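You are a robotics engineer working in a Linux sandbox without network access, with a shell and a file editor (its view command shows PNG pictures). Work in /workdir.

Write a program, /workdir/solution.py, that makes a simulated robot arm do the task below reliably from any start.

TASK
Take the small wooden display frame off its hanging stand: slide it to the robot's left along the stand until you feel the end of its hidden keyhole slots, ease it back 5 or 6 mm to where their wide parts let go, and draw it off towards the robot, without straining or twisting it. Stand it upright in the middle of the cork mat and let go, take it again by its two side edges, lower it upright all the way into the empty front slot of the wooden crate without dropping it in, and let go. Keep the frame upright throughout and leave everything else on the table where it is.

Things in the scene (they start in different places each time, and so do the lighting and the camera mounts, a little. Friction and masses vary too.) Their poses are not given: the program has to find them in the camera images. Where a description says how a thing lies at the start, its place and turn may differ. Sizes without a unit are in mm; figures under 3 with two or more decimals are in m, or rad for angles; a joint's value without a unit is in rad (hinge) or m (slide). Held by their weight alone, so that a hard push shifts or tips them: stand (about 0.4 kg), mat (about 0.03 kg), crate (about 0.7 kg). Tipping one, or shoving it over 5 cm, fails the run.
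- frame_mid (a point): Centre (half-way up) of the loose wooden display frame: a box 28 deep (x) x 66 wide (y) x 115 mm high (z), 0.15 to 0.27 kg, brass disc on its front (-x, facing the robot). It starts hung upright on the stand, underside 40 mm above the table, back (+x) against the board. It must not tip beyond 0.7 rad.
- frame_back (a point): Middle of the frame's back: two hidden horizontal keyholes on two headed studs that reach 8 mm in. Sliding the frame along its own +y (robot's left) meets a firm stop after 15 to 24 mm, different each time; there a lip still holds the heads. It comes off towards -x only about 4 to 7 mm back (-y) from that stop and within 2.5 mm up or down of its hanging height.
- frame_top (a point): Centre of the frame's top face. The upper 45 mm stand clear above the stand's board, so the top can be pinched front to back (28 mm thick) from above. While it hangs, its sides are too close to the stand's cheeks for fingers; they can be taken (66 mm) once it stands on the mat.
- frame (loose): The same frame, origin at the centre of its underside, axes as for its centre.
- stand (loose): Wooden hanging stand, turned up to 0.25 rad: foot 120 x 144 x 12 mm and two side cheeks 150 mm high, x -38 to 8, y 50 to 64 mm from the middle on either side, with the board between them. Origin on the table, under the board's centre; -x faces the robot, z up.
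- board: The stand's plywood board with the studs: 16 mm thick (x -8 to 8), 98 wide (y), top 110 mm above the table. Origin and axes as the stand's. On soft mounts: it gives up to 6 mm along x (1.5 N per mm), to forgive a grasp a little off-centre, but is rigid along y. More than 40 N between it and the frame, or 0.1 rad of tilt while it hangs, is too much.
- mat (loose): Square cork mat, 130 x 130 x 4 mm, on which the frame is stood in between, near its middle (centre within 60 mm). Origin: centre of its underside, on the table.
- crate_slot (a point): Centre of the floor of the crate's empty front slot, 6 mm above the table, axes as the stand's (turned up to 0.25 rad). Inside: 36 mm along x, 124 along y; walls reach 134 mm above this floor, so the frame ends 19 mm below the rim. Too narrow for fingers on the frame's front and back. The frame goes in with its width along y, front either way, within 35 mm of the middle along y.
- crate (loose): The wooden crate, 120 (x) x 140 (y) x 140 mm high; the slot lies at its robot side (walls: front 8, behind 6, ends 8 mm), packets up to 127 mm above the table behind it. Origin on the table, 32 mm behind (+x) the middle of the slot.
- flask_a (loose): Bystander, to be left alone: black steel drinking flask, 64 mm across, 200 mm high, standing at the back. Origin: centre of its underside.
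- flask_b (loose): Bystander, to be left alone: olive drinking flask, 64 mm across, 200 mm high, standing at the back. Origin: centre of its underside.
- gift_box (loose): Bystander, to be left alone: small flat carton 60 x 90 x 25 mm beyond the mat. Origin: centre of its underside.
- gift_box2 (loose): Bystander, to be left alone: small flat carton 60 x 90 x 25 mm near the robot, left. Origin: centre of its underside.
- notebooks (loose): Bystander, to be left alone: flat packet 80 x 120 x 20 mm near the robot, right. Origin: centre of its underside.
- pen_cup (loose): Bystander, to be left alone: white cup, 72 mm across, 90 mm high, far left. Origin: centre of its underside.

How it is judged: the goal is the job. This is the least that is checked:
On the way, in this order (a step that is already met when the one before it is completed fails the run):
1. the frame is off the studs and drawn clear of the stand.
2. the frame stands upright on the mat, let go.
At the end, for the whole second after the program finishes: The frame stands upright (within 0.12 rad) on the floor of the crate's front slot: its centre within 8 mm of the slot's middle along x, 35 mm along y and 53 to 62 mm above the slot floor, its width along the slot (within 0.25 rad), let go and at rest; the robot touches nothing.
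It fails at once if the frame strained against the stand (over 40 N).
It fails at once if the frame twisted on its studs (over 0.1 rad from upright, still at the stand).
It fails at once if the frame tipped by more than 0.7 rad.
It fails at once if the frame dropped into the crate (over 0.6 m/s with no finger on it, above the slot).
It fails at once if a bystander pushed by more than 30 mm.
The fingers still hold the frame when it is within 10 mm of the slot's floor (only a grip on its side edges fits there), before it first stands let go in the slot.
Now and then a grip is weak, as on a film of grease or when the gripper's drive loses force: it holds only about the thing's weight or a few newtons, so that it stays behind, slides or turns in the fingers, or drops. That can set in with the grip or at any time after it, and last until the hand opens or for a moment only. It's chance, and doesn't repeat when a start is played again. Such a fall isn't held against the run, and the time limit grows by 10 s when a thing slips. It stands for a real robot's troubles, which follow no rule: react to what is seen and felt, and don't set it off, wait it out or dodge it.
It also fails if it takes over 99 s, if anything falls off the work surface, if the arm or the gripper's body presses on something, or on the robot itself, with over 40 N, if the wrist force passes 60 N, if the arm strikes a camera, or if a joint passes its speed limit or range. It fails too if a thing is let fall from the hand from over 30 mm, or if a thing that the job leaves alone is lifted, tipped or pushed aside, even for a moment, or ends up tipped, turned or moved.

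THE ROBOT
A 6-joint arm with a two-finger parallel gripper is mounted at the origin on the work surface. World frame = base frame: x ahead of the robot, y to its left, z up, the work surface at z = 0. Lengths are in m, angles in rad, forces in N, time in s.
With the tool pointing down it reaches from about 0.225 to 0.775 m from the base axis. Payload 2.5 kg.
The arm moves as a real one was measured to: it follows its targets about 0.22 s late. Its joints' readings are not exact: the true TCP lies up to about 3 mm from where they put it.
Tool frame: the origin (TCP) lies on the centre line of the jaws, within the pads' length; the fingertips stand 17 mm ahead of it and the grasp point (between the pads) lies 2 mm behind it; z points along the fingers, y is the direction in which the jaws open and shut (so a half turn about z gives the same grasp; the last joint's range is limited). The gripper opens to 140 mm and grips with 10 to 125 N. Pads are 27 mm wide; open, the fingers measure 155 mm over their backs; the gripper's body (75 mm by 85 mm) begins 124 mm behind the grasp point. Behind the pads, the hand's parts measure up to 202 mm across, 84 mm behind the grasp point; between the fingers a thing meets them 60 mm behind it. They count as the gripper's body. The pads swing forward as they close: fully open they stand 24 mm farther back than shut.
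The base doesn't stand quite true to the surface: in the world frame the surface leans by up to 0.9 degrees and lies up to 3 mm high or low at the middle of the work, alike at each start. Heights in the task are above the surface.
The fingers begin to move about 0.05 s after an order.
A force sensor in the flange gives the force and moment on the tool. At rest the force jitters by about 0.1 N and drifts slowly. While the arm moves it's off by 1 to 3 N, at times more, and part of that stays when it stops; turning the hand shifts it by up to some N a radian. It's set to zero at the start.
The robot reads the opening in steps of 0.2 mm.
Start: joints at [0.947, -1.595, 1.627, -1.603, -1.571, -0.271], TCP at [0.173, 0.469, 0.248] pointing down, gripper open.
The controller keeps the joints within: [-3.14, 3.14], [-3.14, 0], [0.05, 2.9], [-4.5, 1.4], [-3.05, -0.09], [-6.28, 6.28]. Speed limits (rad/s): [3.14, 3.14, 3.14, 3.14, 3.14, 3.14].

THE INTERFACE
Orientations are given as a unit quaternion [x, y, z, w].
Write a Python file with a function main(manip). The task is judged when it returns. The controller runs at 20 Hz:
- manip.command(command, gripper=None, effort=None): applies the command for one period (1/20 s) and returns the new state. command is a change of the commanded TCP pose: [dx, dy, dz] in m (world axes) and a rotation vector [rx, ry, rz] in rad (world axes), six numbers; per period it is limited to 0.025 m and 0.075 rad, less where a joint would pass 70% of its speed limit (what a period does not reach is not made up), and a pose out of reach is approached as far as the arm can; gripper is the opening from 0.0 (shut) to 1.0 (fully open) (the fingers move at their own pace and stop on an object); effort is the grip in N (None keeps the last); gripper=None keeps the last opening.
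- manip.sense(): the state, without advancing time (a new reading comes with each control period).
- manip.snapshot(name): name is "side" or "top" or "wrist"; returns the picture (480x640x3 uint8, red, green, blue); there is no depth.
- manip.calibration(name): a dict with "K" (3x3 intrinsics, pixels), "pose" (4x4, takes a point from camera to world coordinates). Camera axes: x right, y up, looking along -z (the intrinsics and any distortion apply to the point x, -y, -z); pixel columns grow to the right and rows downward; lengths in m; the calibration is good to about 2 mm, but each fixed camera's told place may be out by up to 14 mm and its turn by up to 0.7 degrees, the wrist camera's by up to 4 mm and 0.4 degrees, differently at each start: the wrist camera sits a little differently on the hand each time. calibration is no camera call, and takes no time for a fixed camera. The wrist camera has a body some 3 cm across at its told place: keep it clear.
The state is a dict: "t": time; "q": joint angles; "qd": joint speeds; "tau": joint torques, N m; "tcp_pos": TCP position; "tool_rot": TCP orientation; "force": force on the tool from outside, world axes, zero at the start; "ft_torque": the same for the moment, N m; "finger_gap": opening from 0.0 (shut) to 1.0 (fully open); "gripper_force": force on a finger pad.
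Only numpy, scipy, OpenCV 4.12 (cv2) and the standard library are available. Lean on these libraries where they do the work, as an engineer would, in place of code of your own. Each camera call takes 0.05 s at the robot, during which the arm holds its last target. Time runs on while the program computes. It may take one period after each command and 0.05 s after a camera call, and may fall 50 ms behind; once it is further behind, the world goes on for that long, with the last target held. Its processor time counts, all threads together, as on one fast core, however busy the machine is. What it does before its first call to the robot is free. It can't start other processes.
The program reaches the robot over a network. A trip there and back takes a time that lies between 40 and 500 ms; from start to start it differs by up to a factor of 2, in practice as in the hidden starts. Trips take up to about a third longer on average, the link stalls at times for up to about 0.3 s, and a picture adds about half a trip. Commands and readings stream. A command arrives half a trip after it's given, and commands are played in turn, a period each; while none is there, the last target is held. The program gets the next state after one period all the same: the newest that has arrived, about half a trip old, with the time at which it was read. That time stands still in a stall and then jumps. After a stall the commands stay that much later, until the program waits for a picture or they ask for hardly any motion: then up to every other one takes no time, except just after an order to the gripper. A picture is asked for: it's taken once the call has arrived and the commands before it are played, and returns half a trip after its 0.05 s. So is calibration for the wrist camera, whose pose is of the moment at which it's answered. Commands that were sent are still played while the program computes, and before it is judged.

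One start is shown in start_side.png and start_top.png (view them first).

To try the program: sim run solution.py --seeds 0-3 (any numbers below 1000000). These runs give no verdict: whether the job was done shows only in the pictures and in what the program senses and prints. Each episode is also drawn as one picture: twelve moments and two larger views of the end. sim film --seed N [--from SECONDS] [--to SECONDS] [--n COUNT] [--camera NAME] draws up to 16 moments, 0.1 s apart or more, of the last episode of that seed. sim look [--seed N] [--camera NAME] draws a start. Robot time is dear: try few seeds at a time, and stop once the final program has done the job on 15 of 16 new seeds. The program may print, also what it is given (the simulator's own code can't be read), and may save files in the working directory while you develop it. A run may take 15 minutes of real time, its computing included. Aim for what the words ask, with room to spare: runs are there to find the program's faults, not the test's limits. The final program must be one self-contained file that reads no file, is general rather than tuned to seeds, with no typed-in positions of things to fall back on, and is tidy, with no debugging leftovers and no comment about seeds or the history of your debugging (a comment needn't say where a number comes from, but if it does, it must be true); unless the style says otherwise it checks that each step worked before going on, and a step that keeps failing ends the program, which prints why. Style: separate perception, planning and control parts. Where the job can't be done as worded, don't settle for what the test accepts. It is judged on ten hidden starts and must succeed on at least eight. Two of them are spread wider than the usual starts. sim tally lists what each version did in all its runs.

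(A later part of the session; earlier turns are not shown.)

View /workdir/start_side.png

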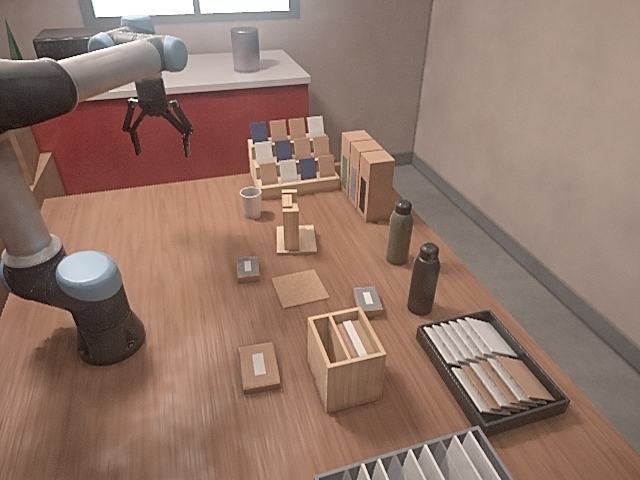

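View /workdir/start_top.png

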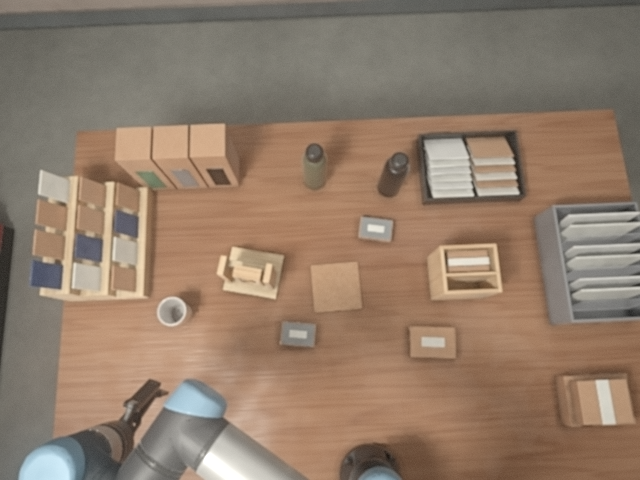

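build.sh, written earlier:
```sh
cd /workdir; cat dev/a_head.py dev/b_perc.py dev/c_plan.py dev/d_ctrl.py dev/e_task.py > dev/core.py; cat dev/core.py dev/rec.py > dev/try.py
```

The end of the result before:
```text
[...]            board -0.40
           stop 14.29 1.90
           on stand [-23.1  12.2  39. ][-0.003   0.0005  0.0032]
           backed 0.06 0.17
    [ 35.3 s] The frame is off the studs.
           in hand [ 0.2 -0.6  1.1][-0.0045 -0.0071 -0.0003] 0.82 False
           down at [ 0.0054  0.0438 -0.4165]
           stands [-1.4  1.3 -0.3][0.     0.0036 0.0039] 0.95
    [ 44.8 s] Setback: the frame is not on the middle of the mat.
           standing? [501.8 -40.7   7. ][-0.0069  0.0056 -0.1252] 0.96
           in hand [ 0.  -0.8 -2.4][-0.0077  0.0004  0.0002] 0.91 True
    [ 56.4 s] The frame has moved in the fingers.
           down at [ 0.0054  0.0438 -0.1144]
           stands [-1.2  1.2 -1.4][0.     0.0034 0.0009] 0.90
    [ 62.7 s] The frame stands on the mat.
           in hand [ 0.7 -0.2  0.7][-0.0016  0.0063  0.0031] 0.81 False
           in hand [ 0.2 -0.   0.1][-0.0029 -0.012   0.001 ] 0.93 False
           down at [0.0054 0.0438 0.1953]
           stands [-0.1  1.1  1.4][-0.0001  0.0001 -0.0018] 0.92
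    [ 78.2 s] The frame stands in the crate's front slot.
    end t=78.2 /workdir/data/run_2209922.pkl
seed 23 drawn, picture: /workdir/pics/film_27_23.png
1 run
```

```bash
cd /workdir && sh dev/build.sh; wc -l solution.py; cat dev/d_ctrl.py dev/e_task.py
```

```bash
cd /workdir && cat dev/a_head.py dev/c_plan.py; sim tally
```

```bash
cd /workdir && cat dev/b_perc.py; cat dev/rec.py
```

```text
1142 solution.py


# ======================================================================================
# Control
# ======================================================================================

ARM_LAG = 10            # periods the arm takes to come to rest on its target
LEVER = 0.3             # from the force sensor to the middle of the held frame


class Arm:
    """Streams poses to the robot and keeps track of what it was told and what it reports."""

    def __init__(self, manip):
        self.manip = manip
        self.state = manip.sense()
        self.target = self.pose
        self.recent = deque([self.state], maxlen=8)
        self.closed = False         # the fingers were last told to close
        self.gripping = None        # the opening and the pad force, while the frame is held
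        self.wavered = False        # the pad force has changed, as it does when the frame slides
        self.zero = {"force": np.zeros(3), "ft_torque": np.zeros(3)}

    @property
    def pose(self):
        return make_pose(self.state["tcp_pos"], Rotation.from_quat(self.state["tool_rot"]).as_rotvec())

    @property
    def gap(self):
        return self.state["finger_gap"] * FULL_GAP

    def reading(self, key, samples):
        return np.mean([state[key] for state in list(self.recent)[-samples:]], axis=0) - self.zero[key]

    def tare(self):
        """Take the present reading, at rest and touching nothing, as zero."""
        self.wait(4)
        self.zero = {key: zero + self.reading(key, 4) for key, zero in self.zero.items()}

    def lift_force(self, samples=2):
        """The upward force on the hand."""
        return self.reading("force", samples)[2]

    def resistance(self, direction, samples=2):
        """The force against a level direction, from the moment, which is read far more steadily."""
        return -np.cross(self.reading("ft_torque", samples), self.target[:3, 2]) @ direction / LEVER

    def step(self, target=None, gap=None, effort=None):
        """One control period, watching the grip. Returns whether it brought a new reading."""
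        target = self.target if target is None else target
        turn = Rotation.from_matrix(target[:3, :3] @ self.target[:3, :3].T).as_rotvec()
        self.state = self.manip.command(np.r_[target[:3, 3] - self.target[:3, 3], turn],
                                        gripper=None if gap is None else gap / FULL_GAP, effort=effort)
        self.target = target
        if self.state["t"] <= self.recent[-1]["t"]:
            return False
        self.recent.append(self.state)
        if self.gripping is not None:
            gap, force = self.gripping
            self.wavered |= abs(self.state["gripper_force"] - force) > 0.8
            if self.gap < gap - 5 * MM:
                self.gripping = None
                raise Setback("the frame left the fingers")
        return True

    def hold(self, periods):
        """Keep the target for some periods."""
        for _ in range(periods):
            self.step()

    def wait(self, readings):
        """Keep the target until some new readings have come."""
        while readings > 0:
            readings -= self.step()

    def arrived(self):
        error = np.linalg.inv(self.target) @ self.pose
        return (np.linalg.norm(error[:3, 3]) < 1 * MM and np.abs(error[:3, :3] - np.eye(3)).max() < 0.004
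                and np.abs(self.state["qd"]).max() < 0.02)

    def settle(self):
        """Wait until the arm has caught up; if it never does, go on from where it is."""
        for _ in range(40):
            self.step()
            if self.arrived():
                return
        self.target = self.pose

    def move(self, goal, speed, via=()):
        """Stream a smooth move through free space; the arm is still on its way at the return."""
        for pose in timed_path(self.target, goal, speed, via):
            self.step(pose)

    def descend(self, goal, speed=0.08, limit=6.0):
        """Move down and come to rest. On meeting something, back off from it and return False."""
        zero, path = min(self.lift_force(4), 2.0), deque(timed_path(self.target, goal, speed))
        for _ in range(len(path) + 40):
            self.step(path.popleft() if path else goal)
            if self.lift_force() - zero > limit:
                self.move(shifted(self.pose, UP * 5 * MM), 0.3)
                self.settle()
                return False
            if not path and self.arrived():
                break
        return True

    def creep(self, shift, lead, stop, speed=0.012):
        """Feel along a shift, from rest, until stop() is true, and say whether it was.

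        The target is never more than lead ahead of the last reading. That bounds the overshoot
        however late the readings come.
        """
        distance = np.linalg.norm(shift)
        start, origin, direction, sent = self.target, self.state["tcp_pos"], shift / distance, 0.0
        for _ in range(int(30 * distance / lead) + 40):
            done = (self.state["tcp_pos"] - origin) @ direction
            if sent == distance and done > distance - 0.5 * MM:
                break
            sent = min(distance, sent + speed * PERIOD, max(sent, done + lead))
            if self.step(shifted(start, direction * sent)) and stop():
                return True
        return False

    def touch_down(self, depth, lead=1.2 * MM):
        """Lower until the load is felt to stand on something, and say whether it was."""
        zero = min(self.lift_force(3), 2.0)
        touched = self.creep(-UP * depth, lead, lambda: self.lift_force() - zero > 3.0)
        if touched:
            self.step(shifted(self.target, UP * (self.state["tcp_pos"][2] - self.target[2, 3])))
            self.hold(ARM_LAG // 2)
        return touched

    def close(self, grip):
        """Close gently on the frame and check that it is there."""
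        for gap in np.linspace(grip.opening, grip.size - 3 * MM, 7):
            self.step(gap=gap, effort=grip.effort)
        self.step(gap=0.0)
        self.closed = True
        for _ in range(40):
            self.step()
            gaps = [state["finger_gap"] * FULL_GAP for state in list(self.recent)[-3:]]
            if self.gap < grip.size + 2 * MM and np.ptp(gaps) < 0.3 * MM:
                break
        self.wait(2)
        if abs(self.gap - grip.size) > 4 * MM:
            raise Setback(f"the fingers closed to {self.gap / MM:.0f} mm, not on the frame")
        self.gripping = self.gap, self.state["gripper_force"]
        self.wavered = self.state["gripper_force"] < 0.7 * grip.effort

    def open(self, opening):
        """Open gently, and wait until the fingers are seen to be open."""
        self.closed, self.gripping = False, None
        for gap in np.linspace(self.gap, opening, 5)[1:]:
            self.step(gap=gap)
        for _ in range(40):
            if self.gap > opening - 4 * MM:
                return
            self.step()

    def picture(self):
        """A wrist picture with the arm at rest; the state is then that of the picture."""
        self.hold(ARM_LAG)
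        image = self.manip.snapshot("wrist")
        self.state = self.manip.sense()
        if not self.arrived():
            self.settle()
            image = self.manip.snapshot("wrist")
            self.state = self.manip.sense()
        return image


# ======================================================================================
# The task
# ======================================================================================

BACK_OFFS = (5.6 * MM, 5.1 * MM, 6.0 * MM)      # from the stop to the wide part, try by try
LANDING_MARGIN = 6 * MM                         # the last of the way down is felt for
MAX_SETBACKS = 4


def dbg(*a):
    pass


class Task:
    """The steps of the job, each of which checks its outcome."""

    def __init__(self, manip):
        self.manip, self.arm = manip, Arm(manip)
        wrist = manip.calibration("wrist")
        self.intrinsics, self.mount = wrist["K"], np.linalg.inv(self.arm.pose) @ wrist["pose"]
        self.stand = self.mat = self.crate = None
        self.frame = None           # its pose when last seen at rest
        self.held = None            # its pose in the hand
        self.hanging = True         # it is still on the studs
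        self.disturbed = False      # it may have sunk on them

    def say(self, text):
        print(f"[{self.arm.state['t']:5.1f} s] {text}")

    def run(self):
        """Work on from wherever the frame is, until it stands in the slot."""
        self.survey()
        for _ in range(MAX_SETBACKS + 1):
            try:
                if self.hanging:
                    self.take_off()
                    self.stand_on_mat()
                elif not (self.on_mat() or self.in_slot()):
                    self.pick_up()
                    self.stand_on_mat()
                self.into_crate()
                return
            except Setback as setback:
                self.say(f"Setback: {setback}.")
                self.recover()
        raise StepFailed("too many setbacks")

    # ---- looking ----

    def look(self):
        image = self.arm.picture()
        return View(image, self.intrinsics, self.mount, self.arm.pose, self.arm.gap)

    def visit(self, model, rough):
        """Go and take a close picture of a thing: (picture, pose of the hand)."""
        if model is MAT:
            pose = look_pose(make_pose(rough[:3, 3]), PINCH.turn / 2)
        elif model is STAND:
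            pose = look_pose(rough, PINCH.turn, HANGING[0])
        else:
            pose = look_pose(rough, SIDES.turn, SLOT_FLOOR[0])
        self.arm.move(pose, 0.42)
        return self.arm.picture(), self.arm.pose

    def survey(self):
        """Spot the crate, mat and stand from above, then measure each with the wrist camera."""
        top = self.manip.calibration("top")
        overview = View(self.manip.snapshot("top"), top["K"], top["pose"])
        poses = {}

        def others(model):
            return [(pose[:3, 3], 0.12) for other, pose in poses.items() if other is not model]
        for model in (CRATE, STAND):
            poses[model] = spot(overview, model, others(model))
        poses[MAT] = spot(overview, MAT, others(MAT), [pose[1, 3] for pose in poses.values()])
        shots = {model: self.visit(model, poses[model]) for model in (CRATE, MAT, STAND)}

        mount = corrected_mount([image for image, _ in shots.values()], self.intrinsics, self.mount)
        dbg('mount', np.linalg.inv(self.mount) @ mount.pose, mount.agreement)
        if mount.agreement < POOR_FIT:
            raise StepFailed("the wrist camera does not see the fingertips where they should be")
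        self.mount = mount.pose

        for model, (image, hand) in shots.items():
            rejected = []
            while True:
                view = View(image, self.intrinsics, self.mount, hand, FULL_GAP)
                found = locate(view, model, poses[model])
                dbg(model.name, *found)
                if found.agreement >= GOOD_FIT:
                    break
                if len(rejected) == 3:
                    raise StepFailed(f"the {model.name} was not found")
                rejected.append((poses[model][:3, 3], 0.03))
                poses[model] = spot(overview, model, others(model) + rejected)
                image, hand = self.visit(model, poses[model])
            poses[model] = found.pose
        self.crate, self.stand = poses[CRATE], poses[STAND]
        self.mat = self.on_table(poses[MAT])

        self.frame, agreement = locate_hanging_frame(view, self.stand)
        dbg('hanging', np.linalg.inv(self.stand) @ self.frame, agreement)
        if agreement < POOR_FIT and not self.look_at_stand():
            raise StepFailed("no frame was seen on the stand")
        self.arm.move(look_pose(self.frame, PINCH.turn), 0.3)
        self.say("Found the stand with the frame, the mat and the crate.")

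    def on_table(self, pose):
        """The pose on the table's top straight below another."""
        return level_with(self.stand, surface_under(pose[:3, 3], self.stand, self.crate), yaw_of(pose))

    def in_crate(self, offset):
        """An upright pose at a point of the crate."""
        return level_with(self.stand, apply(self.crate, offset), yaw_of(self.crate))

    def along_stand(self, frame):
        return apply(np.linalg.inv(self.stand), frame[:3, 3])[1]

    def on_mat(self):
        x, y, z = apply(np.linalg.inv(self.mat), self.frame[:3, 3])
        return np.hypot(x, y) < 30 * MM and z < 12 * MM

    def in_slot(self):
        error = apply(np.linalg.inv(self.crate), self.frame[:3, 3]) - SLOT_FLOOR
        return np.all(np.abs(error) < np.array([9, 32, 8]) * MM)

    def blockers(self):
        return [(self.stand, STAND.solids), (self.crate, SLOT_WALLS)]

    def check_grip(self, view):
        """Measure the frame's pose in the hand anew, and say whether it has stayed put."""
        found = locate_held_frame(view, self.held, self.blockers(), self.arm.wavered)
        change = np.linalg.inv(view.hand @ self.held @ NEAR_TOP) @ found.pose @ NEAR_TOP
        dbg('in hand', change, found.agreement, self.arm.wavered)
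        if found.agreement < POOR_FIT:
            return False
        self.held = np.linalg.inv(view.hand) @ found.pose
        return (np.linalg.norm(change[:2, 3]) < 4 * MM and abs(change[2, 3]) < 6 * MM
                and tilt_of(change) < 0.035 and not self.arm.wavered)

    def look_at_stand(self):
        """Look at the stand from the front, and say whether the frame hangs there."""
        self.arm.move(look_pose(self.stand, PINCH.turn, -0.13, -0.05), 0.3)
        view = self.look()
        self.stand = relocate(view, STAND, self.stand)
        self.frame, agreement = locate_hanging_frame_from_front(view, self.stand)
        dbg('hanging?', np.linalg.inv(self.stand) @ self.frame, agreement)
        return agreement >= GOOD_FIT

    def recover(self):
        """Let go, rise, and find out where the frame is now."""
        arm = self.arm
        last = self.frame if self.held is None else arm.pose @ self.held
        self.held, self.disturbed = None, True
        if arm.closed:
            arm.open(min(arm.gap + 18 * MM, SIDES.opening))
        higher = UP * max(arm.target[2, 3] - LOOK_HEIGHT, 0)
        arm.move(shifted(arm.target, UP * max(LOOK_HEIGHT - arm.target[2, 3], 0)), 0.15)
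        arm.step(gap=FULL_GAP)
        if self.hanging and self.look_at_stand():
            return
        views = []
        for ahead in (-0.055, 0.0):
            arm.move(shifted(look_pose(last, SIDES.turn, ahead), higher), 0.3)
            views.append(self.look())
        found = find_standing_frame(*views[::-1], self.on_table(last), self.blockers())
        dbg('standing?', *found)
        if found.agreement < GOOD_FIT:
            raise StepFailed("the frame has fallen over or is lost")
        self.frame, self.hanging = found.pose, False

    # ---- handling ----

    def hand_for(self, frame):
        """The pose of the hand that brings the held frame to a pose."""
        return frame @ np.linalg.inv(self.held)

    def take(self, grip):
        """Come down over the frame and grip it."""
        arm, goal = self.arm, grip_pose(self.frame, grip)
        above = shifted(goal, self.frame[:3, 2] * (grip.depth + 12 * MM))
        arm.step(gap=grip.opening)
        aside = np.linalg.norm((above - arm.target)[:2, 3])
        if aside > 10 * MM or abs(yaw_of(above) - yaw_of(arm.target)) > 0.1:
            arm.move(shifted(above, UP * max(arm.target[2, 3] - above[2, 3], 0)), 0.2)
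        arm.move(above, 0.15)
        arm.hold(ARM_LAG // 2)
        if not arm.descend(goal, 0.06):
            raise Setback("the fingers met something on their way down")
        arm.tare()
        self.held = np.linalg.inv(goal) @ self.frame
        arm.close(grip)

    def set_down(self, place, grip):
        """Lower the frame until it stands at a place, let go, and see that it stays standing there."""
        arm = self.arm

        def height():
            return (arm.target @ self.held)[2, 3] - place[2, 3]
        for _ in range(3):
            arm.descend(self.hand_for(shifted(place, place[:3, 2] * LANDING_MARGIN)))
            if not arm.touch_down(2 * LANDING_MARGIN) or height() > 5 * MM:
                self.check_grip(self.look())
            if height() < 5 * MM:
                break
        else:
            raise StepFailed("the frame could not be set down")
        self.frame, self.held = arm.target @ self.held, None
        dbg('down at', (self.frame - place)[:3, 3] / MM)
        arm.open(grip.opening)
        arm.move(shifted(arm.target, place[:3, 2] * (grip.depth + 30 * MM)), 0.15)
        arm.step(gap=SIDES.opening)
        arm.move(shifted(grip_pose(place, SIDES), place[:3, 2] * (SIDES.depth + 40 * MM)), 0.15)
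        found = locate_standing_frame(self.look(), self.frame, self.blockers())
        dbg('stands', np.linalg.inv(place) @ found.pose, found.agreement)
        if found.agreement < POOR_FIT:
            raise Setback("the frame is not standing where it was put")
        self.frame = found.pose

    # ---- the stand ----

    def take_weight(self):
        """Pinch the hanging frame, upright, and lift it just off its studs."""
        arm, up = self.arm, self.stand[:3, 2]
        seen = np.linalg.inv(self.stand) @ self.frame
        askew = np.arcsin(seen[2, 1]) if abs(seen[2, 1]) > 0.025 else 0.0
        middle = make_pose(UP * FRAME_HEIGHT / 2)
        upright = self.stand @ make_pose((HANGING[0] - 0.5 * MM, (seen @ middle)[1, 3], seen[2, 3]))
        self.frame = upright @ middle @ make_pose(rotvec=(askew, 0, 0)) @ np.linalg.inv(middle)
        self.take(PINCH)
        arm.move(shifted(self.hand_for(upright), up * 0.8 * MM), 0.01)
        arm.settle()

    def centre_on_studs(self):
        """Feel for the lower and the upper end of the frame's play, and go midway between them."""
        arm, up = self.arm, self.stand[:3, 2]
        arm.wait(4)
        carried, sag = min(arm.lift_force(4), -1.5), arm.target[2, 3] - arm.pose[2, 3]
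        ends = []
        for shift, reached in ((-6 * MM, lambda: arm.lift_force() > carried + 2.0),
                               (11 * MM, lambda: arm.lift_force() < carried - 1.6)):
            arm.creep(up * shift, 0.9 * MM, reached)
            ends.append(arm.pose[2, 3])
            arm.settle()
        dbg('play', (ends[1] - ends[0]) / MM, carried, sag / MM)
        arm.move(shifted(arm.target, up * (np.mean(ends) + sag - arm.target[2, 3])), 0.015)
        arm.settle()
        on_stand = np.linalg.inv(self.stand) @ arm.pose @ self.held
        on_stand[2, 3] = HANGING[2]
        self.held = np.linalg.inv(arm.pose) @ self.stand @ on_stand

    def seat_on_board(self):
        """Hold the frame lightly against the board, so that the heads run clear of the lips."""
        arm, inward = self.arm, self.stand[:3, 0]
        arm.wait(4)
        dbg('board', arm.resistance(inward, 4))
        if arm.resistance(inward, 4) < 0.3:
            arm.creep(inward * 4 * MM, 0.6 * MM, lambda: arm.resistance(inward) > 0.3)
            arm.settle()
            arm.wait(4)
        excess = np.clip(arm.resistance(inward, 4) - 0.4, 0, 4)
        arm.step(shifted(arm.target, -inward * excess / BOARD_STIFFNESS))

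    def slide_to_stop(self):
        """Slide left until a firm stop is felt or the grip gives, and say whether it was the stop."""
        arm, left = self.arm, self.stand[:3, 1]
        for _ in range(3):
            room = SLIDE_ROOM + 1 * MM - self.along_stand(arm.target @ self.held)
            if room < 1 * MM or arm.wavered or not arm.creep(
                    left * room, 2 * MM, lambda: arm.wavered or arm.resistance(left) > 0.7):
                break
            arm.settle()
            arm.wait(6)
            dbg('stop', self.along_stand(arm.target @ self.held) / MM, arm.resistance(left, 4))
            if arm.resistance(left, 4) > 0.5 and not arm.wavered:
                return True
        return False

    def draw_off(self, back_off):
        """Ease back from the stop and draw the frame towards the robot; say whether it came."""
        arm, out, left = self.arm, -self.stand[:3, 0], self.stand[:3, 1]
        arm.move(shifted(arm.target, left * ((arm.pose - arm.target)[:3, 3] @ left - back_off)), 0.015)
        arm.settle()
        arm.wait(3)
        dbg('backed', arm.resistance(-left), arm.resistance(-out))
        if arm.resistance(-left) > 0.6:         # the far end of the wide part: return to its middle
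            arm.move(shifted(arm.target, left * 2 * MM), 0.015)
            arm.settle()
        on_board = arm.target

        def held_back():
            still_on_studs = (arm.target - on_board)[:3, 3] @ out < 6 * MM
            return arm.resistance(out) > 1.0 or (arm.wavered and still_on_studs)
        if not arm.creep(out * 11 * MM, 2 * MM, held_back):
            return True
        arm.move(on_board, 0.015)
        arm.settle()
        return False

    def take_off(self):
        """Slide the frame to the stop, ease it back and draw it clear of the stand."""
        arm = self.arm
        self.take_weight()
        for back_off in BACK_OFFS:
            if self.disturbed and not arm.wavered:
                self.centre_on_studs()
            self.seat_on_board()
            if not self.slide_to_stop():
                raise Setback("the grip gave while sliding" if arm.wavered else "no stop was felt")
            view = self.look()
            self.stand = relocate(view, STAND, self.stand, [(view.hand @ self.held, FRAME.solids)])
            dbg('on stand', np.linalg.inv(self.stand) @ view.hand @ self.held)
            if not arm.wavered and self.draw_off(back_off):
                self.hanging = False
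                arm.move(shifted(arm.target, self.stand[:3, :3] @ [-48 * MM, 0, 5 * MM]), 0.12)
                self.say("The frame is off the studs.")
                return
            if arm.wavered:
                raise Setback("the grip gave on the stand")
            self.say("The studs still hold the frame.")
            self.disturbed = True
        self.slide_to_stop()
        raise Setback("the frame would not come off its studs")

    # ---- the mat ----

    def pick_up(self):
        """Pinch the frame where it has come to stand and lift it to carrying height."""
        x, y, _ = apply(np.linalg.inv(self.stand), self.frame[:3, 3])
        beside_board = abs(x) < 50 * MM and abs(y) < 70 * MM
        self.take(PINCH._replace(depth=13 * MM) if beside_board else PINCH)
        height = self.frame[2, 3] - self.on_table(self.frame)[2, 3]
        if self.arm.creep(UP * 4 * MM, 1.5 * MM, lambda: self.arm.lift_force() < -4.5):
            self.arm.touch_down(6 * MM)
            self.hanging = True
            raise Setback("the frame is caught on the stand")
        self.arm.move(shifted(self.arm.target, UP * (CARRY_HEIGHT - height - 4 * MM)), 0.08)

    def mat_place(self):
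        return level_with(self.stand, apply(self.mat, UP * MAT_THICKNESS), yaw_of(self.crate))

    def stand_on_mat(self):
        """Carry the pinched frame low over the table and stand it on the mat, turned like the slot."""
        arm, place = self.arm, self.mat_place()
        goal = self.hand_for(shifted(place, UP * (CARRY_HEIGHT - MAT_THICKNESS)))
        arm.move(goal, 0.17, route_to_mat(arm.target[:3, 3], goal[:3, 3], self.stand, self.crate))
        if not self.check_grip(self.look()):
            self.say("The frame has moved in the fingers.")
        self.set_down(place, PINCH)
        if not self.on_mat():
            raise Setback("the frame is not on the middle of the mat")
        self.say("The frame stands on the mat.")

    # ---- the crate ----

    def fits_slot(self):
        """Whether the pads lie along the frame's side edges well enough to go into the slot with it."""
        error = np.linalg.inv(NEAR_TOP) @ grip_pose(np.eye(4), SIDES) @ self.held @ NEAR_TOP
        return abs(error[0, 3]) < 3 * MM and error[2, 3] > -24 * MM and tilt_of(error) < 0.035

    def enter_slot(self):
        """From above the slot, ease the frame's foot in between the walls; say whether it went in."""
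        arm = self.arm
        for aim in (0, 2.5 * MM, -2.5 * MM):
            view = self.look()
            self.check_grip(view)
            if not self.fits_slot():
                return False
            self.crate = relocate(view, CRATE, self.crate, [(view.hand @ self.held, FRAME.solids)])
            over_rim = self.hand_for(self.in_crate([SLOT_FLOOR[0] + aim, 0, CRATE_HEIGHT + 5 * MM]))
            if arm.descend(over_rim, 0.05) and not arm.touch_down(11 * MM, 2.5 * MM):
                return True
            self.say("The frame met the rim.")
            arm.move(shifted(arm.target, UP * 15 * MM), 0.06)
        return False

    def into_crate(self):
        """Take the frame by its side edges and lower it to the floor of the slot."""
        arm = self.arm
        if self.in_slot():      # it has slid in: keep the pads clear of the walls, and seat it by hand
            y = apply(np.linalg.inv(self.crate), self.frame[:3, 3])[1]
            self.frame = self.in_crate(SLOT_FLOOR + [0, y, 0])
        self.take(SIDES)
        arm.move(shifted(arm.target, self.frame[:3, 2] * 12 * MM), 0.06)
        if not (self.check_grip(self.look()) and self.fits_slot()):
            arm.touch_down(12 * MM, 2.5 * MM)
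            raise Setback("the grip on the frame's sides is not sound")
        if not self.in_slot():
            on_mat = shifted(arm.target, UP * 25 * MM)
            hover = self.hand_for(self.in_crate([*SLOT_FLOOR[:2], CRATE_HEIGHT + 25 * MM]))
            route = route_to_slot(arm.target[:3, 3], hover[:3, 3])
            arm.move(hover, 0.25, route)
            if not self.enter_slot():
                arm.move(on_mat, 0.25, [hover[:3, 3], *route[::-1]])
                self.set_down(self.mat_place(), SIDES)
                raise Setback("the frame could not go into the slot as it was held")
        self.set_down(self.in_crate(SLOT_FLOOR), SIDES)
        if not self.in_slot():
            raise Setback("the frame is not on the floor of the slot")
        self.say("The frame stands in the crate's front slot.")


def main(manip):
    try:
        Task(manip).run()
    except StepFailed as failure:
        print(f"Stopped: {failure}.")
```

```text
"""Take the display frame off its keyhole stand, regrip it on the mat and lower it into the crate.

Parts: geometry of the things, perception, planning, control, and the task that ties them together.
Lengths are in m unless a name or a comment says mm; angles are in rad.
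"""
from collections import deque, namedtuple

import cv2
import numpy as np
from scipy.ndimage import uniform_filter1d
from scipy.spatial.transform import Rotation

cv2.setNumThreads(1)        # processor time counts for all threads together

MM = 1e-3
UP = np.array([0.0, 0.0, 1.0])


class StepFailed(Exception):
    """A step did not work and cannot be made good."""


class Setback(Exception):
    """A step went wrong in a way that calls for letting go, looking and trying again."""


# ======================================================================================
# Geometry
# ======================================================================================

def make_pose(position=(0, 0, 0), rotvec=(0, 0, 0)):
    pose = np.eye(4)
    pose[:3, :3] = cv2.Rodrigues(np.array(rotvec, float))[0]
    pose[:3, 3] = position
    return pose


def apply(pose, points):
    return np.asarray(points) @ pose[:3, :3].T + pose[:3, 3]


def yaw_of(pose):
    return np.arctan2(pose[1, 0], pose[0, 0])


def tilt_of(pose):
    return np.arccos(np.clip(pose[2, 2], -1, 1))


def shifted(pose, shift):
    moved = pose.copy()
    moved[:3, 3] += shift
    return moved


def box(x0, x1, y0, y1, z0, z1):
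    """Low and high corner of a box given in mm."""
    return np.array([[x0, y0, z0], [x1, y1, z1]]) * MM


# An edge runs from a to b. For a level edge, "out" points from the face it bounds to the outside.
Edge = namedtuple("Edge", "a b out")


def top_edges(solid, hole=False):
    (x0, y0, _), (x1, y1, z) = solid
    s = -1 if hole else 1
    return [Edge((x0, y0, z), (x0, y1, z), (-s, 0)), Edge((x1, y0, z), (x1, y1, z), (s, 0)),
            Edge((x0, y0, z), (x1, y0, z), (0, -s)), Edge((x0, y1, z), (x1, y1, z), (0, s))]


def upright_edges(solid):
    (x0, y0, z0), (x1, y1, z1) = solid
    return [Edge((x, y, z0), (x, y, z1), None) for x in (x0, x1) for y in (y0, y1)]


def bottom_edges(solid):
    return top_edges(np.array([solid[0], [*solid[1, :2], solid[0, 2]]]))


class Model:
    """A thing made of boxes, with the level edges to search for and any extra edges to fit.

    plain: its top is one even colour. folds: edges between two of its own faces count too.
    """

    def __init__(self, name, solids, outline, extra=(), piece=12 * MM, plain=False, folds=True):
        self.name, self.solids, self.outline = name, solids, outline
        self.plain, self.folds = plain, folds
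        starts, ends = [], []
        for edge in [*outline, *extra]:
            count = max(1, round(np.linalg.norm(np.subtract(edge.b, edge.a)) / piece))
            cuts = np.linspace(edge.a, edge.b, count + 1)
            starts.append(cuts[:-1] + 0.1 * np.diff(cuts, axis=0))
            ends.append(cuts[1:] - 0.1 * np.diff(cuts, axis=0))
        self.starts, self.ends = np.vstack(starts), np.vstack(ends)


FRAME_DEPTH, FRAME_WIDTH, FRAME_HEIGHT = 28 * MM, 66 * MM, 115 * MM
FRAME_BOX = box(-14, 14, -33, 33, 0, 115)
FRAME_EDGES = top_edges(FRAME_BOX), upright_edges(FRAME_BOX) + bottom_edges(FRAME_BOX)
FRAME = Model("frame", [FRAME_BOX], *FRAME_EDGES, piece=7 * MM)
# Seen from its side, the frame's faces look alike and a shadow can pass for the fold between them.
FRAME_OUTLINE = Model("frame", [FRAME_BOX], *FRAME_EDGES, piece=7 * MM, folds=False)

HANGING = np.array([-22, 0, 40]) * MM          # the hung frame's origin on the stand, y aside
SLIDE_ROOM = 17 * MM                           # from the middle until the frame would meet a cheek
BOARD_STIFFNESS = 1.5 / MM                     # N per m
FOOT = box(-60, 60, -72, 72, 0, 12)
CHEEKS = [box(-38, 8, 50, 64, 12, 150), box(-38, 8, -64, -50, 12, 150)]
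STAND = Model("stand", [FOOT, *CHEEKS, box(-8, 8, -49, 49, 12, 110)],
              top_edges(FOOT) + top_edges(CHEEKS[0]) + top_edges(CHEEKS[1]))

MAT_THICKNESS = 4 * MM
MAT_BOX = box(-65, 65, -65, 65, 0, 4)
MAT = Model("mat", [MAT_BOX], top_edges(MAT_BOX), plain=True)

CRATE_HEIGHT = 140 * MM
SLOT_FLOOR = np.array([-32, 0, 6]) * MM
CRATE_BOX = box(-58, 62, -70, 70, 0, 140)
SLOT_WALLS = [box(-58, -50, -70, 70, 0, 140), box(-14, -8, -70, 70, 0, 140)]
CRATE = Model("crate", [CRATE_BOX],
              top_edges(CRATE_BOX) + top_edges(box(-50, -14, -62, 62, 6, 140), hole=True)
              + top_edges(box(-8, 54, -62, 62, 6, 140), hole=True))

# The hand, in the tool frame.
FULL_GAP = 140 * MM
PAD_WIDTH, PAD_THICKNESS = 27 * MM, 6 * MM


def fingertip_reach(gap):
    """How far the fingertips stand ahead of the TCP: the pads swing back on an arc as they open."""
    def swing(opening):
        return 0.1 - np.sqrt(0.1 ** 2 - (opening / 2) ** 2)
    return 17 * MM - 24 * MM * swing(gap) / swing(FULL_GAP)


def finger_solids(gap):
    """Boxes that cover each pad and the linkage behind it."""
    tip, half = fingertip_reach(gap) / MM, gap / 2 / MM
    solids = [box(-13.5, 13.5, half, half + 7.5, tip - 65, tip)]
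    for k, inner in enumerate(np.linspace(half - 1, 8, 6)):
        solids.append(box(-13.5, 13.5, inner, 100, tip - 81 - 16 * k, tip - 65 - 16 * k))
    return solids + [np.sort(solid * [1, -1, 1], axis=0) for solid in solids]


def pad_model(gap):
    """The pads' outline as the wrist camera, on the hand's +x side, sees it against the table."""
    bevel = 0.6 * MM        # their shiny edges make the pads look about that much smaller
    tip, x = fingertip_reach(gap) - bevel, PAD_WIDTH / 2 - bevel
    edges = []
    for side in (1, -1):
        inner, outer = side * (gap / 2 + bevel), side * (gap / 2 + PAD_THICKNESS)
        edges += [Edge((-x, inner, tip), (x, inner, tip), None),
                  Edge((x, inner, tip), (x, outer, tip), None),
                  Edge((-x, inner, tip), (-x, inner, tip - 0.025), None)]
    return Model("pads", [], edges, piece=4 * MM)


# ======================================================================================
# Planning
# ======================================================================================

LOOK_HEIGHT = 0.23          # of the TCP: the open fingers clear the 200 mm flasks
CARRY_HEIGHT = 45 * MM      # of the frame's underside: clear of the flat cartons
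MAX_TURN_RATE = 1.1
PERIOD = 0.05

# A way to hold the frame: the hand's turn, the frame's size between the pads, the opening to come
# and go with, how far the fingertips reach below the top, and the force. The force is kept low, so
# that a hard push makes the frame slide in the fingers rather than strain the wrist.
Grip = namedtuple("Grip", "turn size opening depth effort")
PINCH = Grip(np.pi / 2, FRAME_DEPTH, 50 * MM, 34 * MM, 16.0)
SIDES = Grip(0.0, FRAME_WIDTH, 84 * MM, 34 * MM, 14.0)


def hand_on(pose, offset, turn=0.0):
    """The hand pointing down a thing's z axis, with its TCP at offset; unturned, its jaws lie along y."""
    return pose @ make_pose(offset, UP * turn) @ np.diag([1.0, -1.0, -1.0, 1.0])


def look_pose(pose, turn, ahead=0.0, left=0.0):
    """The hand straight down over a point of a thing, for a picture of it."""
    x, y, _ = apply(pose, (ahead, left, 0))
    return hand_on(make_pose((x, y, 0), UP * yaw_of(pose)), UP * LOOK_HEIGHT, turn)


def grip_pose(frame, grip):
    return hand_on(frame, UP * (FRAME_HEIGHT - grip.depth + fingertip_reach(grip.size)), grip.turn)


def level_with(surface, position, yaw):
    """A pose at a position, with the given yaw and the slight lean of the surface."""
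    pose = surface @ make_pose(rotvec=UP * (yaw - yaw_of(surface)))
    pose[:3, 3] = position
    return pose


def surface_under(point, stand, crate):
    """The table's top under a point, from the lean of the stand and the feet of stand and crate."""
    normal = stand[:3, 2]
    rises = [(thing[:3, 3] - [*point[:2], 0]) @ normal / normal[2] for thing in (stand, crate)]
    nearness = [1 / (np.linalg.norm(thing[:2, 3] - point[:2]) + 0.01) for thing in (stand, crate)]
    return np.array([*point[:2], np.average(rises, weights=nearness)])


def route_to_mat(start, goal, stand, crate):
    """Via points for a low carry: out of the stand, past its cheek, and onto the mat from the front.

    Should the crate stand in that way, the same route is taken above it.
    """
    via = [start]
    x, y, _ = apply(np.linalg.inv(stand), start)
    side = np.sign(apply(np.linalg.inv(stand), goal)[1])
    if side * y < 0.12 and abs(y) < 0.15:
        via += [start + stand[:3, 0] * min(-0.08 - x, 0)]
        via += [via[-1] + stand[:3, 1] * (side * 0.125 - y)]
    via += front_lane(via[-1], goal, min(point[0] for point in via))
    track = np.vstack([np.linspace(a, b, 20) for a, b in zip(via, [*via[1:], goal])])
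    if np.abs(apply(np.linalg.inv(crate), track)[:, :2]).max(axis=1).min() < 0.11:
        return [point + UP * CRATE_HEIGHT for point in [*via, goal]]
    return via


def route_to_slot(start, goal):
    """Via points from the mat to over the slot: straight up, then across in front of the crate."""
    raised = np.array([*start[:2], goal[2]])
    return [raised, *front_lane(raised, goal, goal[0] - 0.04)]


def front_lane(start, goal, lane):
    """Via points that keep a sideways move at x <= lane, in front of the tall things at the back."""
    if max(start[0], goal[0]) <= lane:
        return []
    return [np.array([min(point[0], lane), point[1], point[2]]) for point in (start, goal)]


def timed_path(start, goal, speed, via=(), accel=0.8):
    """One pose per period from start to goal, by way of the via points, easing in and out."""
    points = np.array([start[:3, 3], *via, goal[:3, 3]])
    marks = np.r_[0, np.cumsum(np.linalg.norm(np.diff(points, axis=0), axis=1) + 1e-9)]
    turn = Rotation.from_matrix(goal[:3, :3] @ start[:3, :3].T).as_rotvec()
    cruise = max(marks[-1] / speed, np.linalg.norm(turn) / MAX_TURN_RATE, PERIOD)
    ramp = max(min(speed / accel, np.sqrt(marks[-1] / accel)), min(np.linalg.norm(turn), 0.3))
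    ramp_steps = max(1, int(np.ceil(ramp / PERIOD)))
    steps = max(int(np.ceil(cruise / PERIOD)), ramp_steps)
    shares = np.r_[np.zeros(ramp_steps - 1), np.arange(1, steps + 1) / steps, np.ones(ramp_steps - 1)]
    track = np.column_stack([*(np.interp(shares * marks[-1], marks, axis) for axis in points.T), shares])
    track = np.column_stack([np.convolve(c, np.ones(ramp_steps) / ramp_steps, "valid") for c in track.T])
    return [make_pose(row[:3], row[3] * turn) @ shifted(start, -start[:3, 3]) for row in track]
versions 1-3: 4 runs
version 4, dev/try.py: 2 runs, on seeds 4-5; peak wrist force 16 N, highest fall 0 mm, largest shift of a thing to be left alone 0 mm
version 5, dev/try.py: 4 runs, on seeds 5-8; peak wrist force 55 N, highest fall 0 mm, largest shift of a thing to be left alone 0 mm
version 6, dev/try.py: 8 runs, on seeds 10-17; peak wrist force 60 N, highest fall 1 mm, largest shift of a thing to be left alone 93 mm
version 7, dev/f1.py: 1 runs, on seeds 11; peak wrist force 11 N, highest fall 0 mm, largest shift of a thing to be left alone 0 mm
version 8, dev/try.py: 1 runs, on seeds 10; peak wrist force 13 N, highest fall 0 mm, largest shift of a thing to be left alone 0 mm
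version 9, dev/f2.py: 1 runs, on seeds 18; peak wrist force 2 N, highest fall 0 mm, largest shift of a thing to be left alone 0 mm
version 10, dev/f3.py: 1 runs, on seeds 19; peak wrist force 3 N, highest fall 0 mm, largest shift of a thing to be left alone 0 mm
version 11, dev/f2.py: 1 runs, on seeds 18; peak wrist force 2 N, highest fall 19 mm, largest shift of a thing to be left alone 0 mm
version 12, dev/f3.py: 1 runs, on seeds 20; peak wrist force 14 N, highest fall 121 mm, largest shift of a thing to be left alone 0 mm
version 13, dev/f2.py: 1 runs, on seeds 21; peak wrist force 30 N, highest fall 52 mm, largest shift of a thing to be left alone 0 mm
version 14, dev/f3.py: 1 runs, on seeds 22; peak wrist force 23 N, highest fall 0 mm, largest shift of a thing to be left alone 0 mm
version 15, dev/f2.py: 1 runs, on seeds 23; peak wrist force 18 N, highest fall 0 mm, largest shift of a thing to be left alone 0 mm
The program as it stands hasn't run.
```

```text


# ======================================================================================
# Perception
# ======================================================================================

class View:
    """One picture as brightness, hue and redness, with the camera that took it."""

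    def __init__(self, image, intrinsics, mount, hand=None, gap=None):
        """mount is the camera's pose on the hand, or in the world for a fixed camera."""
        self.intrinsics, self.mount, self.gap = np.asarray(intrinsics), np.asarray(mount), gap
        self.hand = np.eye(4) if hand is None else hand
        rgb = image.astype(np.float32)
        r, g, b = cv2.split(cv2.log(cv2.GaussianBlur(rgb, (0, 0), 0.9) + 4))
        hue = np.arctan2(1.732 * (g - b), np.maximum(2 * r - g - b, 0.1))
        grey = cv2.GaussianBlur(cv2.cvtColor(rgb, cv2.COLOR_RGB2GRAY), (0, 0), 0.6)
        self.features = cv2.merge([grey, hue.astype(np.float32), r - g])

    @property
    def camera(self):
        return self.hand @ self.mount

    def matrix(self):
        """3 x 4 projection of world points."""
        return self.intrinsics @ np.diag([1, -1, -1]) @ np.linalg.inv(self.camera)[:3]

    def project(self, points):
        matrix = self.matrix()
        pixels = points @ matrix[:, :3].T + matrix[:, 3]
        return pixels[..., :2] / pixels[..., 2:]

    def sample(self, pixels):
        flat = pixels.reshape(-1, pixels.shape[-2], 2).astype(np.float32)
        values = cv2.remap(self.features, flat, None, cv2.INTER_LINEAR,
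                           borderMode=cv2.BORDER_REPLICATE)
        return values.reshape(*pixels.shape[:-1], 3)

    def sight_lines(self, points, pose, solids):
        """Where the line of sight to each point first enters the solids: 1 is at the point."""
        inverse = np.linalg.inv(pose)
        eye = apply(inverse, self.camera[:3, 3])
        rays = apply(inverse, points) - eye + 1e-12
        first = np.full(len(points), np.inf)
        for low, high in solids:
            t0, t1 = (low + 0.2 * MM - eye) / rays, (high - 0.2 * MM - eye) / rays
            enter, leave = np.minimum(t0, t1).max(axis=1), np.maximum(t0, t1).min(axis=1)
            first = np.where((enter < leave) & (leave > 0), np.minimum(first, enter), first)
        return first

    def sees(self, points, blockers):
        """Which world points are in the picture and behind none of the (pose, solids) given."""
        pixels = self.project(points)
        height, width = self.features.shape[:2]
        seen = np.all((pixels > 4) & (pixels < [width - 5, height - 5]), axis=1)
        if self.gap is not None:
            blockers = [*blockers, (self.hand, finger_solids(self.gap + 2 * MM))]
        for pose, solids in blockers:
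            seen &= self.sight_lines(points, pose, solids) >= 1
        return seen


def search(view, model, centre, reach, yaws, cell, taken=()):
    """The pose, on a grid of places and turns, at which a model's level edges match best.

    The picture is rectified to the plane of each edge, where moving the model is a plain shift.
    centre's z is the height of the model's origin; taken lists (point, radius) to keep away from.
    """
    piece = max(3, int(round(0.03 / cell)) | 1)
    margin = int(0.08 / cell) + 2
    best_score, best_pose = -1.0, None
    for yaw in yaws:
        base = make_pose(centre, UP * yaw)
        nx, ny = np.ceil(np.abs(base[:2, :2].T) @ reach / cell).astype(int)
        total, maps = np.zeros((2 * ny + 1, 2 * nx + 1), np.float32), {}
        for a, b, out in model.outline:
            if a[2] not in maps:
                grid = np.array([[cell, 0, -(nx + margin) * cell], [0, cell, -(ny + margin) * cell],
                                 [0, 0, a[2]], [0, 0, 1]])
                flat = cv2.warpPerspective(
                    view.features, view.matrix() @ base @ grid,
                    (2 * (nx + margin) + 1, 2 * (ny + margin) + 1),
                    flags=cv2.INTER_LINEAR | cv2.WARP_INVERSE_MAP, borderMode=cv2.BORDER_REPLICATE)
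                maps[a[2]] = edge_evidence(flat, piece, model.plain)
            pieces = max(1, round(np.linalg.norm(np.subtract(b, a)) / 0.03))
            for share in (np.arange(pieces) + 0.5) / pieces:
                i, j = np.round((a[:2] + share * np.subtract(b, a)[:2]) / cell).astype(int) + margin
                total += maps[a[2]][out][j:j + 2 * ny + 1, i:i + 2 * nx + 1]
        if model.plain:
            total /= 1 + clutter(flat, int(0.1 / cell))[margin:-margin, margin:-margin] ** 2
        xs, ys = np.arange(-nx, nx + 1) * cell, np.arange(-ny, ny + 1)[:, None] * cell
        dx, dy = base[0, 0] * xs + base[0, 1] * ys, base[1, 0] * xs + base[1, 1] * ys
        total[(np.abs(dx) > reach[0] + cell) | (np.abs(dy) > reach[1] + cell)] = 0
        for point, radius in taken:
            total[(dx + centre[0] - point[0]) ** 2 + (dy + centre[1] - point[1]) ** 2 < radius ** 2] = 0
        j, i = np.unravel_index(total.argmax(), total.shape)
        if total[j, i] > best_score:
            best_score = total[j, i]
            best_pose = make_pose(np.add(centre, [dx[j, i], dy[j, i], 0]), UP * yaw)
    return best_pose


def edge_evidence(flat, piece, plain):
    """For each outward direction, how much each cell looks like the border of a top face.

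    The things are all yellower than the table. Wooden tops are also brighter than what lies
    beside them; the plain mat may be either brighter or darker.
    """
    grey, hue, _ = cv2.split(flat)
    level = cv2.log(grey + 10)
    evidence = {}
    for axis, size in (((1, 0), (1, piece)), ((0, 1), (piece, 1))):
        d_level = cv2.blur(cv2.Sobel(level, cv2.CV_32F, *axis, ksize=1), size) / 0.08
        d_hue = cv2.blur(cv2.Sobel(hue, cv2.CV_32F, *axis, ksize=1), size) / 0.025
        for sign in (1, -1):
            redder = np.maximum(-sign * d_hue, 0)
            if plain:
                strength = redder + 0.6 * np.abs(d_level)
            else:
                strength = np.minimum(redder, 2) + np.maximum(-sign * d_level, 0)
            evidence[sign * axis[0], sign * axis[1]] = strength / (1 + strength)
    return evidence


def clutter(flat, size):
    """Mean change of brightness and hue in the square around each cell; 1 is no longer plain."""
    grey, hue, _ = cv2.split(cv2.blur(flat, (size // 10, size // 10)))
    kernel = np.ones((size // 10, size // 10), np.uint8)
    change = (cv2.morphologyEx(cv2.log(grey + 10), cv2.MORPH_GRADIENT, kernel) / 0.1
              + cv2.morphologyEx(hue, cv2.MORPH_GRADIENT, kernel) / 0.04)
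    return cv2.blur(change, (size, size))


# Visible pieces of a model's edges: their middles in the model's frame and in the picture, their
# normals, and the edge strength along each normal at the offsets given (in pixels).
Profiles = namedtuple("Profiles", "points pixels normals offsets strength")


def edge_profiles(view, model, pose, span, blockers):
    """The Profiles of a posed model out to span pixels, or None if too little of it is in sight."""
    starts, ends = apply(pose, model.starts), apply(pose, model.ends)
    a, b = view.project(starts), view.project(ends)
    length = np.linalg.norm(b - a, axis=1)
    blockers = [(pose, model.solids), *blockers]
    seen = view.sees(starts, blockers) & view.sees(ends, blockers) & (length > 2.5)
    if not model.folds:
        seen &= np.isinf(view.sight_lines((starts + ends) / 2, pose, model.solids))
    if seen.sum() < 8:
        return None
    a, b, points = a[seen], b[seen], ((model.starts + model.ends) / 2)[seen]
    normals = (b - a)[:, ::-1] * [1, -1] / length[seen, None]
    offsets = np.arange(-span - 4.5, span + 4.6, 0.5)
    along = a[:, None] + np.linspace(0, 1, 7)[:, None] * (b - a)[:, None]
    values = view.sample(along[:, :, None] + offsets[:, None] * normals[:, None, None]).mean(axis=1)
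    values[..., 0] = np.log(values[..., 0] + 50)
    values /= [0.04, 0.016, 0.008]
    # A border between two faces is both sharp and lasting; a line of grain is only sharp.
    sharp = values[:, 9:-7] - values[:, 7:-9]
    band = uniform_filter1d(values, 7, axis=1)
    lasting = band[:, 13:-3] - band[:, 3:-13]
    strength = np.sqrt(np.maximum(0.45 * np.sum(sharp * lasting, axis=2), 0))
    return Profiles(points, view.project(apply(pose, points)), normals, offsets[8:-8], strength)


def strongest_step(jacobian, offsets, strength):
    """The step, in units of its leeway, that puts the most edge strength under the model.

    A cloud of trial steps is narrowed down in rounds, which keeps the wood's grain from
    catching the fit as it would a descent from a single start.
    """
    rng = np.random.default_rng(0)
    evidence = (strength / (strength + 4)).astype(np.float32)
    rows, trials = np.arange(len(evidence)), rng.normal(0, 1.1, (5000, 6))
    for blur in (2.5, 1.5, 0.8, 0.4):
        width = 2 * round(2 * blur) + 1
        smooth = cv2.blur(cv2.dilate(evidence, np.ones((1, width), np.uint8)), (width, 1))
        smooth[:, [0, -1]] = 0
        index = np.clip(np.rint((trials @ jacobian.T - offsets[0]) * 2), 0, len(offsets) - 1)
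        score = smooth[rows, index.astype(int)].mean(axis=1) - 0.002 * np.sum(trials ** 2, axis=1)
        best = trials[np.argsort(-score)[:40]]
        spread = np.linalg.inv(jacobian.T @ jacobian / (len(rows) * (0.4 * blur) ** 2) + 4 * np.eye(6))
        jitter = rng.normal(size=(40, 50, 6)) @ np.linalg.cholesky(spread).T
        trials = np.vstack([best, (best[:, None] + jitter).reshape(-1, 6)])
    return best[0]


def nearest_peaks(offsets, strength):
    """For each profile, the offset of its best peak and how much to trust it."""
    middle = strength[:, 1:-1]
    peaks = (middle >= strength[:, :-2]) & (middle > strength[:, 2:]) & (middle > 0.6)
    rows, k = np.arange(len(middle)), (middle * peaks / (4 + offsets[1:-1] ** 2)).argmax(axis=1)
    before, peak, after = (strength[rows, k + n] for n in range(3))
    shift = offsets[k + 1] + 0.25 * np.clip((after - before) / (2 * peak - before - after + 1e-9), -1, 1)
    return shift, peaks[rows, k] * np.minimum(peak / 4, 1)


Fit = namedtuple("Fit", "pose agreement")
GOOD_FIT, POOR_FIT = 0.45, 0.3


def fit(view, model, guess, leeway, blockers=(), pivot=np.eye(4), span=14):
    """Refine a pose on the edges in a view.

    leeway is the likely error of the guess: three shifts and three turns about the pivot, which is
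    a pose in the model's frame. The agreement is the share of the edges that were found, among
    those running across the picture or those running up it, whichever is less.
    """
    before, after, leeway = guess @ pivot, np.linalg.inv(pivot), np.array(leeway)

    def posed(step):
        return before @ make_pose(step[:3] * leeway[:3], step[3:] * leeway[3:]) @ after

    def moved(step, profiles):
        pixels = view.project(apply(posed(step), profiles.points))
        return np.sum((pixels - profiles.pixels) * profiles.normals, axis=1)

    step = np.zeros(6)
    for stage, reach in enumerate((span, 2, 2)):
        profiles = edge_profiles(view, model, posed(step), reach, blockers)
        if profiles is None:
            return Fit(guess, 0.0)
        jacobian = np.column_stack([moved(step + 0.01 * unit, profiles) / 0.01 for unit in np.eye(6)])
        if stage == 0:
            step = strongest_step(jacobian, profiles.offsets, profiles.strength)
            continue
        shift, trust = nearest_peaks(profiles.offsets, profiles.strength)
        change = np.zeros(6)
        for _ in range(4):
            gain = np.sqrt(trust) / (1 + ((jacobian @ change - shift) / 1.2) ** 2) / 0.6
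            change = np.linalg.lstsq(np.vstack([gain[:, None] * jacobian, np.eye(6)]),
                                     np.r_[gain * shift, -step], rcond=None)[0]
        step = step + change
    found = (np.abs(jacobian @ change - shift) < 1.2) * np.minimum(2.5 * trust, 1)
    groups = np.abs(profiles.normals.T) > 0.6
    return Fit(posed(step), min(found[group].sum() / max(group.sum(), 3) for group in groups))


def corrected_mount(images, intrinsics, told):
    """The wrist camera's pose on the hand, from where it sees the open pads in several pictures."""
    grey = np.median(np.mean(images, axis=3), axis=0)       # the black pads' colour is only noise
    view = View(np.dstack([grey] * 3), intrinsics, told)
    pads = fit(view, pad_model(FULL_GAP), np.eye(4), [2.5 * MM] * 3 + [0.004] * 3, pivot=told, span=18)
    return Fit(np.linalg.inv(pads.pose) @ told, pads.agreement)


REACH_CENTRE, REACH_EXTENT = (0.52, 0.05, 0.0), np.array([0.25, 0.55])    # the table within reach
NEAR_TOP = make_pose((0, 0, 0.1))       # the part of the frame that is seen best, and gripped


def spot(view, model, taken, between=None):
    """Rough pose of a thing in a fixed camera's view, if wanted only between two values of y."""
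    centre, reach = np.array(REACH_CENTRE), REACH_EXTENT.copy()
    if between is not None:
        centre[1], reach[1] = np.mean(between), np.ptp(between) / 2
    yaws = np.arange(-9, 9) * np.pi / 36 if model is MAT else np.arange(-6, 7) * 0.075
    return search(view, model, centre, reach, yaws, 3 * MM, taken)


def locate(view, model, rough):
    """Pose of the stand, mat or crate in a close view, from a rough one."""
    yaws = yaw_of(rough) + np.arange(-4, 5) * 0.025
    pose = search(view, model, rough[:3, 3], np.array([0.045, 0.045]), yaws, 1.5 * MM)
    return fit(view, model, pose, [2 * MM, 2 * MM, 5 * MM, 0.01, 0.01, 0.015])


def relocate(view, model, pose, blockers=()):
    """Pose of a thing that was located before and may have been pushed since."""
    found = fit(view, model, pose, [2 * MM, 3 * MM, 1 * MM, 0.002, 0.002, 0.01], blockers, span=18)
    if found.agreement < GOOD_FIT:
        found = locate(view, model, pose)
    return found.pose if found.agreement >= GOOD_FIT else pose


def hanging_guess(view, stand):
    """The frame at its hanging height, as far along the stand as its top is seen to be."""
    home = stand @ make_pose(HANGING)
    rough = search(view, FRAME, home[:3, 3], np.array([5 * MM, 19 * MM]), [yaw_of(home)], 1 * MM)
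    return home @ make_pose((0, apply(np.linalg.inv(home), rough[:3, 3])[1], 0))


def locate_hanging_frame(view, stand):
    """The frame as it hangs at the start, seen from its side."""
    blockers = [(stand, STAND.solids)]
    outline = fit(view, FRAME_OUTLINE, hanging_guess(view, stand),
                  [1.5 * MM, 3 * MM, 0.2 * MM, 0.002, 0.004, 0.004], blockers, NEAR_TOP)
    return fit(view, FRAME, outline.pose, [0.5 * MM, 0.5 * MM, 0.3 * MM, 0.002, 0.002, 0.002],
               blockers, NEAR_TOP, span=3)


def locate_hanging_frame_from_front(view, stand):
    """The frame on its studs, where a slip may have left it sunk and askew."""
    guess = hanging_guess(view, stand) @ make_pose((-1 * MM, 0, -1 * MM))
    return fit(view, FRAME, guess, [0.7 * MM, 3 * MM, 2.5 * MM, 0.04, 0.008, 0.004],
               [(stand, STAND.solids)], NEAR_TOP)


def locate_standing_frame(view, expected, blockers):
    """The frame standing within a few mm of where it was put."""
    return fit(view, FRAME, expected, [1.5 * MM, 2 * MM, 1.5 * MM, 0.003, 0.003, 0.015], blockers, NEAR_TOP)


def find_standing_frame(view, second_view, near, blockers):
    """The frame standing around a pose on the table, be it on the mat, the stand's foot or a carton.

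    Flat things can look like its top in one view, so it has to be at the same place in a second.
    """
    fits = []
    for level in np.array([3, 12, 23]) * MM:
        rough = search(view, FRAME, near[:3, 3] + UP * level, np.array([0.05, 0.05]),
                       yaw_of(near) + np.arange(-6, 7) * 0.06, 1.2 * MM)
        guess = near @ make_pose(rotvec=UP * (yaw_of(rough) - yaw_of(near)))
        guess[:3, 3] = rough[:3, 3]
        first = fit(view, FRAME, guess, [2 * MM, 2 * MM, 3 * MM, 0.005, 0.005, 0.03], blockers, NEAR_TOP)
        second = fit(second_view, FRAME, first.pose, [0.5 * MM, 0.5 * MM, 1 * MM, 0.002, 0.002, 0.01],
                     blockers, NEAR_TOP, span=3)
        fits.append(Fit(second.pose, min(first.agreement, second.agreement)))
    return max(fits, key=lambda found: found.agreement)


def locate_held_frame(view, held, blockers, slip_felt):
    """The frame between the pads, which let it slide along them and turn about the jaws' axis."""
    jaws = np.abs(held[1, :3]) > 0.7

    def within(shift, turn):
        leeway = np.r_[np.where(jaws, 0.7 * MM, [shift, shift, 9 * MM]), np.where(jaws, turn, 0.004)]
        return fit(view, FRAME, view.hand @ held, leeway, blockers, NEAR_TOP, span=34)
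    upright = within(2 * MM, 0.01)
    if upright.agreement > (0.65 if slip_felt else 0.4):
        return upright
    turned = within(6 * MM, 0.08)
    return turned if turned.agreement > upright.agreement + 0.15 else upright


import pickle as _pk, time as _tm, traceback as _tb
np.set_printoptions(precision=4, suppress=True, linewidth=150)
FAULTS=[]; DELAY=0
class _Rec:
    def __init__(s,m): s.m=m; s.log=[]; s.pics=[]; s.cal={}; s.q=[]; s.grips=0; s.weak=None
    def sense(s): return s.m.sense()
    def command(s,c,gripper=None,effort=None):
        st=s.m.sense()
        if gripper==0.0: s.grips+=1; s.t0=st['t']; s.p0=st['tcp_pos'].copy()
        elif gripper is not None: s.weak=None
        for f in FAULTS:
            if not f.get('done') and f['grip']==s.grips and st['gripper_force']>8 and f['when'](st['tcp_pos']-s.p0,st['t']-s.t0):
                f['done']=1; gripper=st['finger_gap']+f.get('gap',1.0)/140; s.weak=f['n']; print('   INJECT',st['t'])
        if s.weak is not None:
            s.weak-=1
            if s.weak<0: gripper=0.0; s.weak=None
        st=s.m.command(c,gripper=gripper,effort=effort); s.log.append((np.array(c),gripper,st)); s.q.append(st); s.q=s.q[-DELAY-1:]; return s.q[0]
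    def snapshot(s,n):
        for _ in range(DELAY): s.m.command(np.zeros(6))
        im=s.m.snapshot(n); s.pics.append((n,im,s.m.sense())); s.q=[s.m.sense()]
        for _ in range(DELAY//2): s.q.append(s.m.command(np.zeros(6)))
        return im
    def calibration(s,n):
        c=s.m.calibration(n); s.cal[n]=(c,s.m.sense()); return c
_main=main
def main(manip):
    r=_Rec(manip)
    try: _main(r)
    except Exception: print(_tb.format_exc())
    name='/workdir/data/run_%d.pkl'%(_tm.time()*10%1e7)
    print('end t=%.1f'%manip.sense()['t'],name)
    _pk.dump(dict(log=r.log,pics=r.pics,cal=r.cal),open(name,'wb'))
def dbg(*a):
    print('      ',*[(str((x[:3,3]*1e3).round(1))+str(cv2.Rodrigues(x[:3,:3])[0].ravel()) if getattr(x,'shape',0)==(4,4) else '%.2f'%x if isinstance(x,(float,np.floating)) else x) for x in a])
```

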